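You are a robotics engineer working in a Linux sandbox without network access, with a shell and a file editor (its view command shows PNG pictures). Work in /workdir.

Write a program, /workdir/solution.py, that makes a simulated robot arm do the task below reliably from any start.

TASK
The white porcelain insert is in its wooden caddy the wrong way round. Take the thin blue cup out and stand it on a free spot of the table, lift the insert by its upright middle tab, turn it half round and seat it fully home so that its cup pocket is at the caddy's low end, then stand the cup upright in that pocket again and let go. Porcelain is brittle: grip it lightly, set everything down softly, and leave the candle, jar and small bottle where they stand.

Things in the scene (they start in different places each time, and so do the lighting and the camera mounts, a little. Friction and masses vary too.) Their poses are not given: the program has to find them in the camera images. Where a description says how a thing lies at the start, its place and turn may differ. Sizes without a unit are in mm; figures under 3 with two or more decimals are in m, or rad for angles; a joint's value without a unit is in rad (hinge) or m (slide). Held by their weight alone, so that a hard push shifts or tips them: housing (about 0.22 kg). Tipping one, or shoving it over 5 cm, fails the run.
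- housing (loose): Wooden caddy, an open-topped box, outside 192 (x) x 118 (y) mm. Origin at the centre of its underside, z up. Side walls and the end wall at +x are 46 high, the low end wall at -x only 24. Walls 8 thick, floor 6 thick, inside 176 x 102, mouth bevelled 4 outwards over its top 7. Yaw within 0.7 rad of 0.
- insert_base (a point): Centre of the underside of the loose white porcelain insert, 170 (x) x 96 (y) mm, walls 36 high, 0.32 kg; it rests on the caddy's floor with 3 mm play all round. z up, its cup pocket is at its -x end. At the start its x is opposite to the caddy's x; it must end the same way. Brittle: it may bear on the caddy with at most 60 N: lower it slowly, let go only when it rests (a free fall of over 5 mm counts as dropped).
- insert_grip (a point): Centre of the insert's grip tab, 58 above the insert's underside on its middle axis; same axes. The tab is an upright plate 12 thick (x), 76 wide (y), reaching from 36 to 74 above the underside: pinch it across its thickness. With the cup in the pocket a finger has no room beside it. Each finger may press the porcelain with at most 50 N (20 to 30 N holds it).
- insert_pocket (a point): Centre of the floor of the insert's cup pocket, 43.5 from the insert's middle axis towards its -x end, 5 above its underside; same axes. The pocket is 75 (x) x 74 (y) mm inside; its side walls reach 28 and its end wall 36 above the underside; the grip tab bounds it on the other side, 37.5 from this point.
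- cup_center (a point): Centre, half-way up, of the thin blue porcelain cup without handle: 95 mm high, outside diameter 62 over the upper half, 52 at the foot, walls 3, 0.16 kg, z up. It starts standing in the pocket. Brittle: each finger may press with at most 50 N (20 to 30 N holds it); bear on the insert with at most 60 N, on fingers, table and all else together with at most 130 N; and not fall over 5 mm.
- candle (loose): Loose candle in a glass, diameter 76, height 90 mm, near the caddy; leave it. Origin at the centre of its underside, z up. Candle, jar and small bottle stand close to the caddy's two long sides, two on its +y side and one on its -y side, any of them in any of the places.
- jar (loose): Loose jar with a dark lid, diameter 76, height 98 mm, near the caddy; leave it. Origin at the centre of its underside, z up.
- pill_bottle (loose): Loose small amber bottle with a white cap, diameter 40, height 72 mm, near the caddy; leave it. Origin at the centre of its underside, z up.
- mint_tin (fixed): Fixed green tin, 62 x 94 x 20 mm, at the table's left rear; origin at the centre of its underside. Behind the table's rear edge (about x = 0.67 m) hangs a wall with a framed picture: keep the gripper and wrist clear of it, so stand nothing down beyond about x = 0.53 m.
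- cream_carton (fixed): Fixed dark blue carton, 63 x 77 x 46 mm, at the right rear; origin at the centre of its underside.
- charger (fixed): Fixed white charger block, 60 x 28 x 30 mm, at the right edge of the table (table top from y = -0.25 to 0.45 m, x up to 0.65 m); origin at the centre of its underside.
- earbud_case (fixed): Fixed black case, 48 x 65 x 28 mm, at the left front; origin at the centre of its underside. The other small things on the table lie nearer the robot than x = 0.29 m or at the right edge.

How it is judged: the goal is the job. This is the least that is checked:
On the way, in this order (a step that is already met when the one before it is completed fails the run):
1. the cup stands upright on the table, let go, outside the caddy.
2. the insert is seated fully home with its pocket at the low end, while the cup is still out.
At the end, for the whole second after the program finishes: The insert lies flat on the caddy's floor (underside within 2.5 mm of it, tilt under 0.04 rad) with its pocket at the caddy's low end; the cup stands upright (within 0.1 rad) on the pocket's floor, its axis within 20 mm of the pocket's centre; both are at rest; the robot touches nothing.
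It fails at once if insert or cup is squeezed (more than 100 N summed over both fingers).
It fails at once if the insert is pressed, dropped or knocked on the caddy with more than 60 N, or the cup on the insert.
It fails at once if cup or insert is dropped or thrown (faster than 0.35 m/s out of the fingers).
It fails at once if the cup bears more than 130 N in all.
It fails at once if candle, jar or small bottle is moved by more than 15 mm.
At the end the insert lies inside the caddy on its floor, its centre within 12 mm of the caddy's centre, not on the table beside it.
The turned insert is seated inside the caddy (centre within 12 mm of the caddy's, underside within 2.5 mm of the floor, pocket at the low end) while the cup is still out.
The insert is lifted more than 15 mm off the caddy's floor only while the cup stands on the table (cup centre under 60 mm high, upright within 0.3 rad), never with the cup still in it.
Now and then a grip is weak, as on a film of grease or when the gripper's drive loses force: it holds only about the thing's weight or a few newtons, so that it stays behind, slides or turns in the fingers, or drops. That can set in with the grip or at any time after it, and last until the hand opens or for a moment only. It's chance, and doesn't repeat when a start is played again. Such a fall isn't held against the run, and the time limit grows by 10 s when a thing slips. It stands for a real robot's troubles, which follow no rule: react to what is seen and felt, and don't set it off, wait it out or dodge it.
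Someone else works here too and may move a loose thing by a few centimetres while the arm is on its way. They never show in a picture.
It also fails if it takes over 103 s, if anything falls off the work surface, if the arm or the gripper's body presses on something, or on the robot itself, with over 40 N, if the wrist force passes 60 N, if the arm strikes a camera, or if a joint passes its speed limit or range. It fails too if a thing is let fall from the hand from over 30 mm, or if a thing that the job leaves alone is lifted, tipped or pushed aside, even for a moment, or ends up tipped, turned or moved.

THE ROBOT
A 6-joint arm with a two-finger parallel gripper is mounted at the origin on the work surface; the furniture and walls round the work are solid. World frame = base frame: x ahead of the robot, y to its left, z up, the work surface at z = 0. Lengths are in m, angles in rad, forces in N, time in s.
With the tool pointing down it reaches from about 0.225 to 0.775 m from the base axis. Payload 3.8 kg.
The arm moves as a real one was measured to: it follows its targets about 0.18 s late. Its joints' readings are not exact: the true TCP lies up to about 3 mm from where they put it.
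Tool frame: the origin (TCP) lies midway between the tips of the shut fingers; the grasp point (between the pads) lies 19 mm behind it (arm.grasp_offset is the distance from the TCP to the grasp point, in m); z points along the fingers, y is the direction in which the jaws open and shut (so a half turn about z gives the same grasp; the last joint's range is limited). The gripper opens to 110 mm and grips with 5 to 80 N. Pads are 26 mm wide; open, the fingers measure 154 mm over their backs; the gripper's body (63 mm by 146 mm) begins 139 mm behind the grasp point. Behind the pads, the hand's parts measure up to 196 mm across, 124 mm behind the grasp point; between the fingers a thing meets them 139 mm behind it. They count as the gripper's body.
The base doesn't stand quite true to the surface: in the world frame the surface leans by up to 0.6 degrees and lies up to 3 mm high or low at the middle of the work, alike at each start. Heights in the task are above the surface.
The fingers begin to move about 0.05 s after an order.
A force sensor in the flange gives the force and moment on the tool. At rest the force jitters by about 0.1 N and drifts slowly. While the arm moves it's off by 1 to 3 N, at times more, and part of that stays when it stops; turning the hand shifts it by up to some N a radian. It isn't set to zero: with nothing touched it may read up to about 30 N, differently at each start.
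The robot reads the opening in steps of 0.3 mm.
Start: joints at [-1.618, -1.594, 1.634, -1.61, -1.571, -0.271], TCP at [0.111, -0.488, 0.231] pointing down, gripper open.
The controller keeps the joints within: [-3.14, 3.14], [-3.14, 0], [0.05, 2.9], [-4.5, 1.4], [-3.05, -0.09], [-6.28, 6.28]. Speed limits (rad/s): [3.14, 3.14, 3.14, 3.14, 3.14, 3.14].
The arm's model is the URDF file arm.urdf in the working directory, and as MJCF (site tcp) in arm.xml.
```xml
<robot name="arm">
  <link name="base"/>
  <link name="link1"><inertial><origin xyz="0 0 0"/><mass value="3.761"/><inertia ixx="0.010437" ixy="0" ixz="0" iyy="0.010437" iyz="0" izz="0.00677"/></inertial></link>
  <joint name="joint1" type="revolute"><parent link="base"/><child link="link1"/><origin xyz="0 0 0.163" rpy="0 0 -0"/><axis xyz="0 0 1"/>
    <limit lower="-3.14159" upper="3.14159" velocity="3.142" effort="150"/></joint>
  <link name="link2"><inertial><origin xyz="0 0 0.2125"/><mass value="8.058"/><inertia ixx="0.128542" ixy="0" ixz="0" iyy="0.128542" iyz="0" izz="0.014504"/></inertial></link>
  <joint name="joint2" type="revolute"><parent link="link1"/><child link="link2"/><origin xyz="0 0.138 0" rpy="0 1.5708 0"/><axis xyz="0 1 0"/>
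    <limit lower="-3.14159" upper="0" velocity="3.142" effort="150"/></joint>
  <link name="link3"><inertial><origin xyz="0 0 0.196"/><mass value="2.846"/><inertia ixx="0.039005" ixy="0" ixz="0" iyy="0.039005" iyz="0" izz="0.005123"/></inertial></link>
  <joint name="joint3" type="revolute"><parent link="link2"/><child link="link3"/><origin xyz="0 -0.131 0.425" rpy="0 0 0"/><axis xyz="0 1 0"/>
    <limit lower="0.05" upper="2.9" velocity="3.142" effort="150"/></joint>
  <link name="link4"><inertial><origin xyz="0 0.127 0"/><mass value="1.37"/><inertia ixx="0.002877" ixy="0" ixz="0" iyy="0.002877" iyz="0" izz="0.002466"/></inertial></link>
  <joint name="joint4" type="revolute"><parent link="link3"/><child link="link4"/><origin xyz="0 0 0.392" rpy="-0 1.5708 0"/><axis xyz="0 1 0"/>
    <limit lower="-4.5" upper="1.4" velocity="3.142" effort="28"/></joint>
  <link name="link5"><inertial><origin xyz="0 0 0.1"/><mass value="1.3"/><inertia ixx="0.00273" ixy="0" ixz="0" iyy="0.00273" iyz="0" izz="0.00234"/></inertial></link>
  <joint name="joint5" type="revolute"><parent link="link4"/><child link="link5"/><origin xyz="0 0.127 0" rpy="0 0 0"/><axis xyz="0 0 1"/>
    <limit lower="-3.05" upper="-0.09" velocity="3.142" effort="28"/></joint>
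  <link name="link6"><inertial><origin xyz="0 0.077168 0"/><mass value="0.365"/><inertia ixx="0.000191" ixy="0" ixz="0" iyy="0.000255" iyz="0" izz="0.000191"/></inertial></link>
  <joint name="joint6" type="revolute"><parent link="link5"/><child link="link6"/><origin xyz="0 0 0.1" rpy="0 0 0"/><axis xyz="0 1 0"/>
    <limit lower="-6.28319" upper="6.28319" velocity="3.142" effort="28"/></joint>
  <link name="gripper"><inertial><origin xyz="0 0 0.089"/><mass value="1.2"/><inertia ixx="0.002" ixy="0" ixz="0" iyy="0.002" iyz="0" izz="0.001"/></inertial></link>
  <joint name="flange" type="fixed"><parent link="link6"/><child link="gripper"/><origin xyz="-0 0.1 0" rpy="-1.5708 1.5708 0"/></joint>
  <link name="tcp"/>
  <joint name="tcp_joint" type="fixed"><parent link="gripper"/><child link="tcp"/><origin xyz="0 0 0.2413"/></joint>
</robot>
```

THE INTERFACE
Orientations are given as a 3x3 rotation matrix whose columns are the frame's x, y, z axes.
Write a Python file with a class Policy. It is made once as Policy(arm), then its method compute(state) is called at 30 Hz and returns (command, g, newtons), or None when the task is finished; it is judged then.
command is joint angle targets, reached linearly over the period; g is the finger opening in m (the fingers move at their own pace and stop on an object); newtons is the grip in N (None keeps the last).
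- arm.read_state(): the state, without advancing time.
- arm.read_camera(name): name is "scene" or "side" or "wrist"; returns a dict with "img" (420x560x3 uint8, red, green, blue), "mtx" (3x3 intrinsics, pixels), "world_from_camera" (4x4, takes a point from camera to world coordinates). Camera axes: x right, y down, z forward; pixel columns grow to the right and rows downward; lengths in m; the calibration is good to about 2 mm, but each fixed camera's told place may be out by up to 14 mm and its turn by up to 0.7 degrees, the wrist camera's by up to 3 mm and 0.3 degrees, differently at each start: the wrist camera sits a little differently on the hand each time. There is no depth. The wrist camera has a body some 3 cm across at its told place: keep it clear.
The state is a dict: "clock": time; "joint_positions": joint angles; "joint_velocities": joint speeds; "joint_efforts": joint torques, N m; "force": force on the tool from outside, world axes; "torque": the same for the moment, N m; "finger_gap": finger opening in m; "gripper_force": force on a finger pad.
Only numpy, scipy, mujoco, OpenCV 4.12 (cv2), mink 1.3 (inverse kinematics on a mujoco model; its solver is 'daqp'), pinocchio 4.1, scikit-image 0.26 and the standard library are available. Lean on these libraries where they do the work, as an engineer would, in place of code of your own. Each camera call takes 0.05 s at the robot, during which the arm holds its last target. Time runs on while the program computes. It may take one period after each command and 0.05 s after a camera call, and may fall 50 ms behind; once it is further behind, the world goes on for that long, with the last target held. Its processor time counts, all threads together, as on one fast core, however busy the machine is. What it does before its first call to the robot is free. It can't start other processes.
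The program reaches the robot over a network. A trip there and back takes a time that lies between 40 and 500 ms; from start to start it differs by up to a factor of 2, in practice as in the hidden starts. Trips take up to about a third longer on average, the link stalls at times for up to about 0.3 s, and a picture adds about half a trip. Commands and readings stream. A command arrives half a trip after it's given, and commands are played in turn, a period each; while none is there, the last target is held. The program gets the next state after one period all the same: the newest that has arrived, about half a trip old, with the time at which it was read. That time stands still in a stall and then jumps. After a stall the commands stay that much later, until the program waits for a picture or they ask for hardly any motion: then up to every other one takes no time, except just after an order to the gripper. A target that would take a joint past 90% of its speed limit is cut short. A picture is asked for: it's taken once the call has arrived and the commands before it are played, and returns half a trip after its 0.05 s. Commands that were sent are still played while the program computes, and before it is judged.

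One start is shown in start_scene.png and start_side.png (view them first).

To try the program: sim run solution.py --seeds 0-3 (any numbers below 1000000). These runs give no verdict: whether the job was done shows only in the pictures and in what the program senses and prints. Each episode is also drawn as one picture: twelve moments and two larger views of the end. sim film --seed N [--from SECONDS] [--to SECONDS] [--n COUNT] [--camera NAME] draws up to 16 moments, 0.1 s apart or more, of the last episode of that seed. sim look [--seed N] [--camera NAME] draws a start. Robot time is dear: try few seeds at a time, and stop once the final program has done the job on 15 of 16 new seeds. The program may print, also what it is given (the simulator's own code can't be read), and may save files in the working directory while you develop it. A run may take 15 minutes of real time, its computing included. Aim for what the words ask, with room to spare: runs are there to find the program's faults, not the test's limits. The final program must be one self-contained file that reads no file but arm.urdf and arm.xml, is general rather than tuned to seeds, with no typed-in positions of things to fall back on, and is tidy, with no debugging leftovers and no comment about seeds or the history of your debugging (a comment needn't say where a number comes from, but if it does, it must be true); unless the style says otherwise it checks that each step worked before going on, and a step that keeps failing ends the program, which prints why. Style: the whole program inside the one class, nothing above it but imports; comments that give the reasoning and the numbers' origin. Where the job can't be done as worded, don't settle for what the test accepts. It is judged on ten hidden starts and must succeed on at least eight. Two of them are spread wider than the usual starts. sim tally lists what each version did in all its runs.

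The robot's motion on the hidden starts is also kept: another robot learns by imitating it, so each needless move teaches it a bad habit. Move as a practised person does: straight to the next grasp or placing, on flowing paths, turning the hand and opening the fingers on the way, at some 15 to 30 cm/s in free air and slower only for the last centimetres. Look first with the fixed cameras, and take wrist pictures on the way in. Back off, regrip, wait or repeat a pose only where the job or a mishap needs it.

```bash
cd /workdir; ls -la; cat arm.xml; sim --help; nproc
```

View /workdir/start_scene.png

View /workdir/start_side.png

```text
total 588
drwxr-xr-x  3 agent agent   4096 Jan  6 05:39 .
drwxr-xr-x 23 root  root    4096 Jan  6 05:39 ..
-rw-r--r--  1 agent agent   2853 Jan  1  1970 arm.urdf
-rw-r--r--  1 agent agent   1907 Jan  1  1970 arm.xml
drwxr-xr-x  2 agent agent   4096 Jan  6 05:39 pics
-rw-r--r--  1 agent agent 327555 Jan  1  1970 start_scene.png
-rw-r--r--  1 agent agent 253815 Jan  1  1970 start_side.png
<mujoco model="arm">
  <compiler angle="radian" eulerseq="XYZ"/>
  <worldbody>
    <body name="link1" pos="0 0 0.163" euler="0 0 -0">
      <joint name="joint1" axis="0 0 1" range="-3.14159 3.14159" armature="2.93"/>
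      <inertial pos="0 0 0" mass="3.761" fullinertia="0.010437 0.010437 0.00677 0 0 0"/>
      <body name="link2" pos="0 0.138 0" euler="0 1.5708 0">
        <joint name="joint2" axis="0 1 0" range="-3.14159 0" armature="2.94"/>
        <inertial pos="0 0 0.2125" mass="8.058" fullinertia="0.128542 0.128542 0.014504 0 0 0"/>
        <body name="link3" pos="0 -0.131 0.425" euler="0 0 0">
          <joint name="joint3" axis="0 1 0" range="0.05 2.9" armature="2.6"/>
          <inertial pos="0 0 0.196" mass="2.846" fullinertia="0.039005 0.039005 0.005123 0 0 0"/>
          <body name="link4" pos="0 0 0.392" euler="-0 1.5708 0">
            <joint name="joint4" axis="0 1 0" range="-4.5 1.4" armature="0.307"/>
            <inertial pos="0 0.127 0" mass="1.37" fullinertia="0.002877 0.002877 0.002466 0 0 0"/>
            <body name="link5" pos="0 0.127 0" euler="0 0 0">
              <joint name="joint5" axis="0 0 1" range="-3.05 -0.09" armature="0.302"/>
              <inertial pos="0 0 0.1" mass="1.3" fullinertia="0.00273 0.00273 0.00234 0 0 0"/>
              <body name="link6" pos="0 0 0.1" euler="0 0 0">
                <joint name="joint6" axis="0 1 0" range="-6.28319 6.28319" armature="0.292"/>
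                <inertial pos="0 0.077168 0" mass="0.365" fullinertia="0.000191 0.000255 0.000191 0 0 0"/>
                <body name="gripper" pos="-0 0.1 0" euler="-1.5708 1.5708 0">
                  <inertial pos="0 0 0.089" mass="1.2" diaginertia="0.002 0.002 0.001"/>
                  <site name="tcp" pos="0 0 0.2413"/>
                </body>
              </body>
            </body>
          </body>
        </body>
      </body>
    </body>
  </worldbody>
</mujoco>usage: sim [-h] {run,look,film,tally} ...

positional arguments:
  {run,look,film,tally}

options:
  -h, --help            show this help message and exit
4
```

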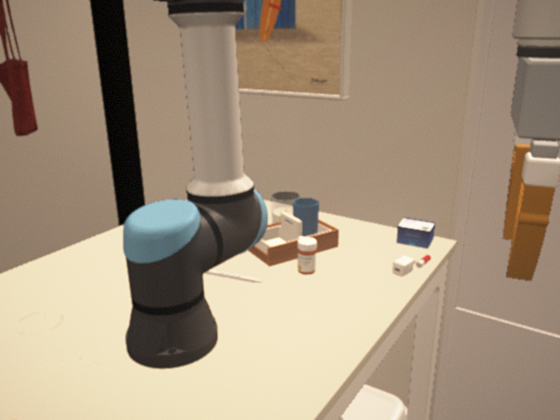

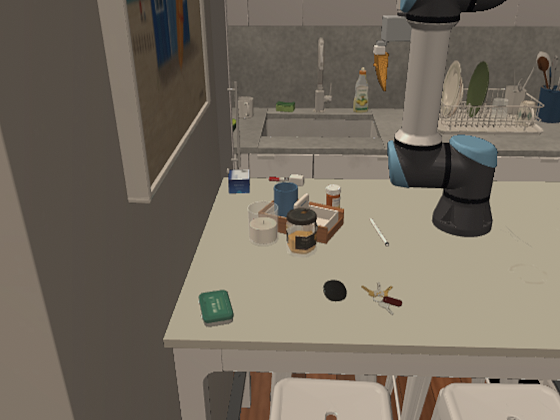

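```bash
cd /workdir; for c in run look film tally; do sim $c --help; done; ls pics; sim look --seed 0 --camera wrist; sim look --seed 1; python -c "import sys;print(sys.version)"; python -c "import matplotlib, PIL"
```

```text
usage: sim run [-h] [--seeds SEEDS] [--film] program

positional arguments:
  program

options:
  -h, --help     show this help message and exit
  --seeds SEEDS
  --film
usage: sim look [-h] [--seed SEED] [--camera CAMERA]

options:
  -h, --help       show this help message and exit
  --seed SEED
  --camera CAMERA
usage: sim film [-h] [--seed SEED] [--from START] [--to STOP] [--n N]
                [--camera CAMERA]

options:
  -h, --help       show this help message and exit
  --seed SEED
  --from START
  --to STOP
  --n N
  --camera CAMERA
usage: sim tally [-h] [program]

positional arguments:
  program

options:
  -h, --help  show this help message and exit
picture: /workdir/pics/look_1.png
picture: /workdir/pics/look_2.png
3.13.15 (main, Aug  5 2026, 12:25:43) [GCC 15.3.0]
Traceback (most recent call last):
  File "<string>", line 1, in <module>
    import matplotlib, PIL
ModuleNotFoundError: No module named 'matplotlib'
```

View /workdir/pics/look_1.png

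View /workdir/pics/look_2.png

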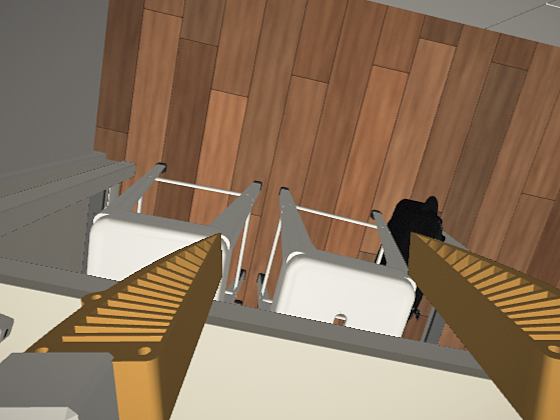

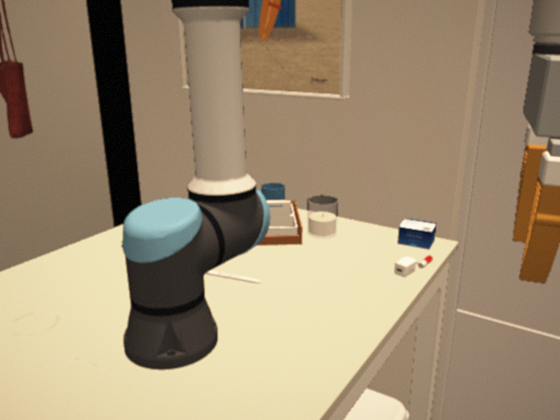

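```bash
cd /workdir; mkdir -p data; cat > probe.py <<'E'
import numpy as np, mujoco, pickle, os, time
class Policy:
    def __init__(s, arm):
        s.arm=arm; s.m=mujoco.MjModel.from_xml_path('arm.xml'); s.d=mujoco.MjData(s.m)
        s.g=s.run(); s.rec=[]
    def fk(s,q):
        s.d.qpos[:]=q; mujoco.mj_kinematics(s.m,s.d); mujoco.mj_comPos(s.m,s.d)
        return s.d.site_xpos[0].copy(), s.d.site_xmat[0].reshape(3,3).copy()
    def ik(s,p,R,q):
        from scipy.spatial.transform import Rotation as Ro
        q=q.copy()
        for i in range(100):
            P,Q=s.fk(q); e=np.r_[p-P,Ro.from_matrix(R@Q.T).as_rotvec()]
            J=np.zeros((6,6)); mujoco.mj_jacSite(s.m,s.d,J[:3],J[3:],0)
            dq=np.linalg.solve(J,e); q+=dq*min(1,.2/np.abs(dq).max())
            if np.abs(e).max()<1e-6: break
        return q
    def snap(s,n):
        c=s.arm.read_camera(n); st=s.arm.read_state()
        s.rec.append((n,c,st)); return c
    def run(s):
        np.set_printoptions(precision=4,suppress=True)
        st=s.arm.read_state(); print(st, s.arm.grasp_offset)
        q=np.array(st['joint_positions']); p,R=s.fk(q); print(p,R)
        for n in ['scene','side','wrist']:
            c=s.snap(n); print(n,c['mtx'],c['world_from_camera'], s.arm.read_state()['clock'])
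        T=np.eye(4);T[:3,:3]=R;T[:3,3]=p; print(np.linalg.inv(T)@c['world_from_camera'])
        def Rz(a): return np.array([[np.cos(a),np.sin(a),0],[np.sin(a),-np.cos(a),0],[0,0,-1]])
        y0=np.arctan2(R[1,0],R[0,0]); print('yaw',y0)
        for p,a,T in [((.33,-.2,.27),y0+.7,2),((.42,.08,.25),y0+1.3,2),((.45,.08,.17),y0+1.3,1)]:
            q2=s.ik(np.array(p),Rz(a),q); print(q2)
            n=int(T*30)
            for i in range(n):
                u=(i+1)/n; u=u*u*(3-2*u); yield q+(q2-q)*u,.11,20
            q=q2
            for i in range(12): yield q,.11,20
            s.snap('wrist'); s.snap('side'); s.snap('scene')
        pickle.dump(s.rec,open('data/p_%d.pkl'%int(time.time()*10),'wb'))
    def compute(s,state):
        return next(s.g,None)
E
time sim run probe.py --seeds 0; ls data pics
```

```text
seed 0: ran (10.85 s)
  peaks (forces smoothed over 0.04 s; joint_speed as a share of its limit): {'wrist_N': 0.71, 'joint_speed': 0.18}
  printed:
    {'clock': 0.0, 'joint_positions': array([-1.6183, -1.5943,  1.6338, -1.6103, -1.5708, -0.2714]), 'joint_velocities': array([ 0.0006, -0.0003, -0.0007,  0.0001, -0.0006, -0.    ]), 'joint_efforts': array([  0.1273, -23.5106, -24.5409,  -2.8021,   0.0098,   0.0034]), 'force': array([ 2.2101,  4.0571, -6.7835]), 'torque': array([ 0.134 , -0.1406, -0.0398]), 'gripper_force': 0.0, 'finger_gap': 0.11059999999999999} 0.0189
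    [ 0.111  -0.4875  0.2311] [[-0.222   0.9751  0.    ]
     [ 0.9751  0.222   0.    ]
     [ 0.      0.     -1.    ]]
    scene [[499.9361   0.     281.5953]
     [  0.     499.9361 210.3293]
     [  0.       0.       1.    ]] [[ 0.5306 -0.3029  0.7917 -0.507 ]
     [-0.847  -0.1531  0.5091 -0.5554]
     [-0.033  -0.9406 -0.3378  0.4825]
     [ 0.      0.      0.      1.    ]] 0.2083
    side [[535.0273   0.     284.7447]
     [  0.     535.0273 210.9728]
     [  0.       0.       1.    ]] [[-0.9987 -0.0172  0.0469  0.3961]
     [-0.0497  0.437  -0.8981  1.2682]
     [-0.0051 -0.8993 -0.4373  0.6442]
     [ 0.      0.      0.      1.    ]] 0.5167
    wrist [[395.1768   0.     282.9198]
     [  0.     395.1768 209.3339]
     [  0.       0.       1.    ]] [[-0.975  -0.2157 -0.0539  0.1463]
     [-0.2224  0.9476  0.2295 -0.5588]
     [ 0.0016  0.2357 -0.9718  0.4517]
     [ 0.      0.      0.      1.    ]] 0.8083
    [[-0.0004  0.9718  0.2357 -0.0773]
     [-1.     -0.     -0.0017  0.0187]
     [-0.0016 -0.2357  0.9718 -0.2206]
     [ 0.      0.      0.      1.    ]]
    yaw 1.7946249805966374
    [-0.8995 -1.8762  1.7664 -1.461  -1.5708 -0.2525]
    [-0.1306 -1.7741  1.7433 -1.5401 -1.5708 -0.0836]
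    [-0.1216 -1.6839  1.8738 -1.7607 -1.5708 -0.0746]
seed 0 drawn, picture: /workdir/pics/film_1_0.png
1 run
data:
p_17992139952.pkl

pics:
film_1_0.png
look_1.png
look_2.png

real	0m11.091s
user	0m0.036s
sys	0m0.000s
```

```bash
cd /workdir; cat > show.py <<'E'
import pickle,sys,cv2,numpy as np
r=pickle.load(open(sys.argv[1],'rb'))
ims=[x[1]['img'][...,::-1] for x in r][int(sys.argv[2]):]
while len(ims)%3: ims.append(ims[0]*0)
cv2.imwrite('v.png',np.vstack([np.hstack(ims[i:i+3]) for i in range(0,len(ims),3)]))
E
python show.py data/p_*.pkl 3
```

View /workdir/v.png

View /workdir/pics/film_1_0.png

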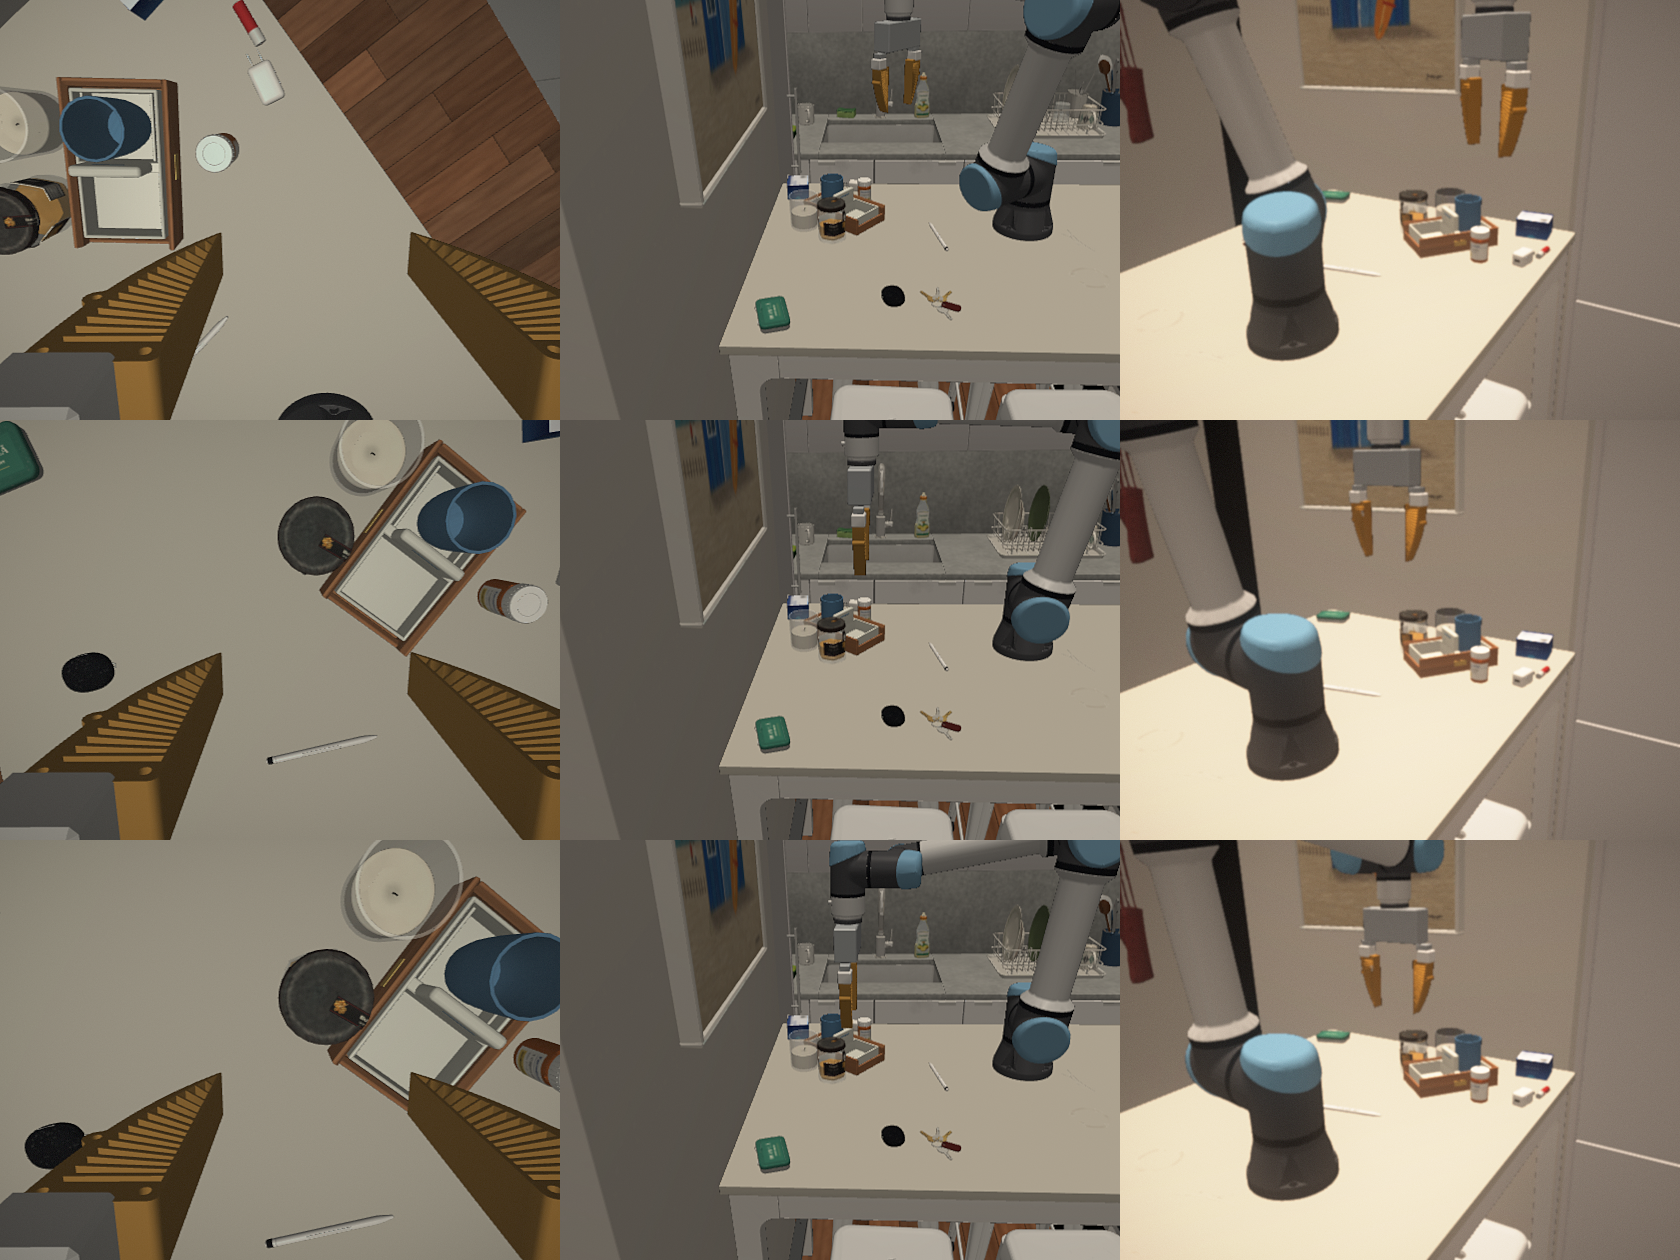

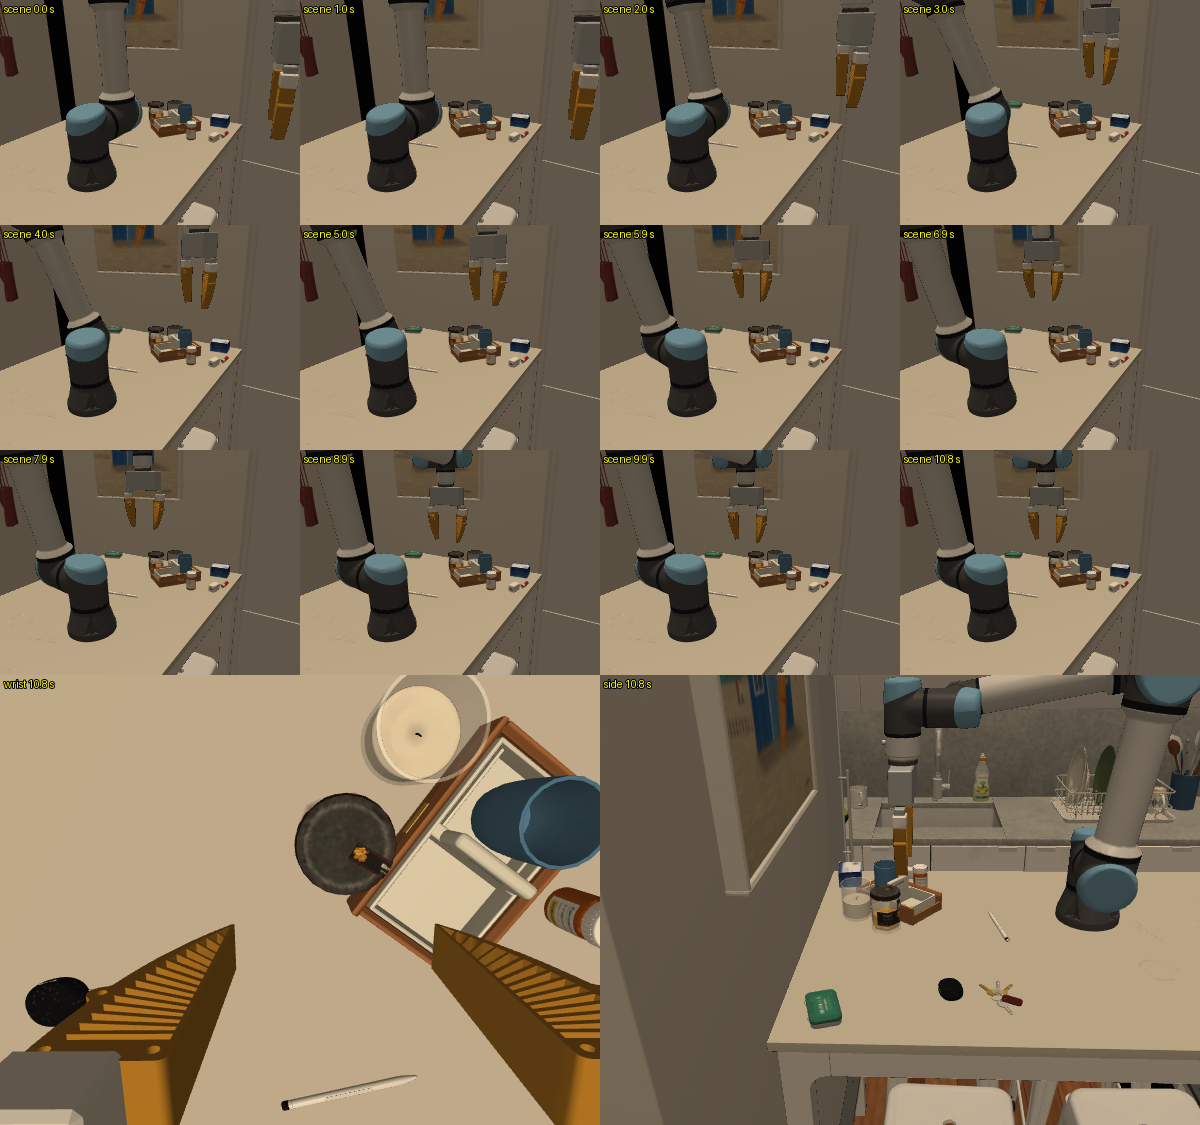

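```bash
cd /workdir; for s in 1 2 3 4 5 6 7 8 9 10 11 12; do sim look --seed $s --camera side; done >/dev/null; python - <<'E'
import cv2,numpy as np,pickle,glob
ims=[cv2.imread(f'pics/look_{i}.png') for i in range(3,15)]
print(ims[0].shape)
ims=[cv2.resize(i[130:350,160:440],None,fx=1.7,fy=1.7,interpolation=cv2.INTER_CUBIC) for i in ims]
cv2.imwrite('v.png',np.vstack([np.hstack(ims[i:i+4]) for i in range(0,12,4)]))
r=pickle.load(open(glob.glob('data/p_*')[0],'rb'))
a=r[3][1]['img'][40:290,0:250,::-1]; b=r[6][1]['img'][0:250,290:540,::-1]
cv2.imwrite('v2.png',cv2.resize(np.hstack([a,b]),None,fx=3.8,fy=3.8,interpolation=cv2.INTER_CUBIC))
E
```

View /workdir/v.png

View /workdir/v2.png

```text
(420, 560, 3)
```

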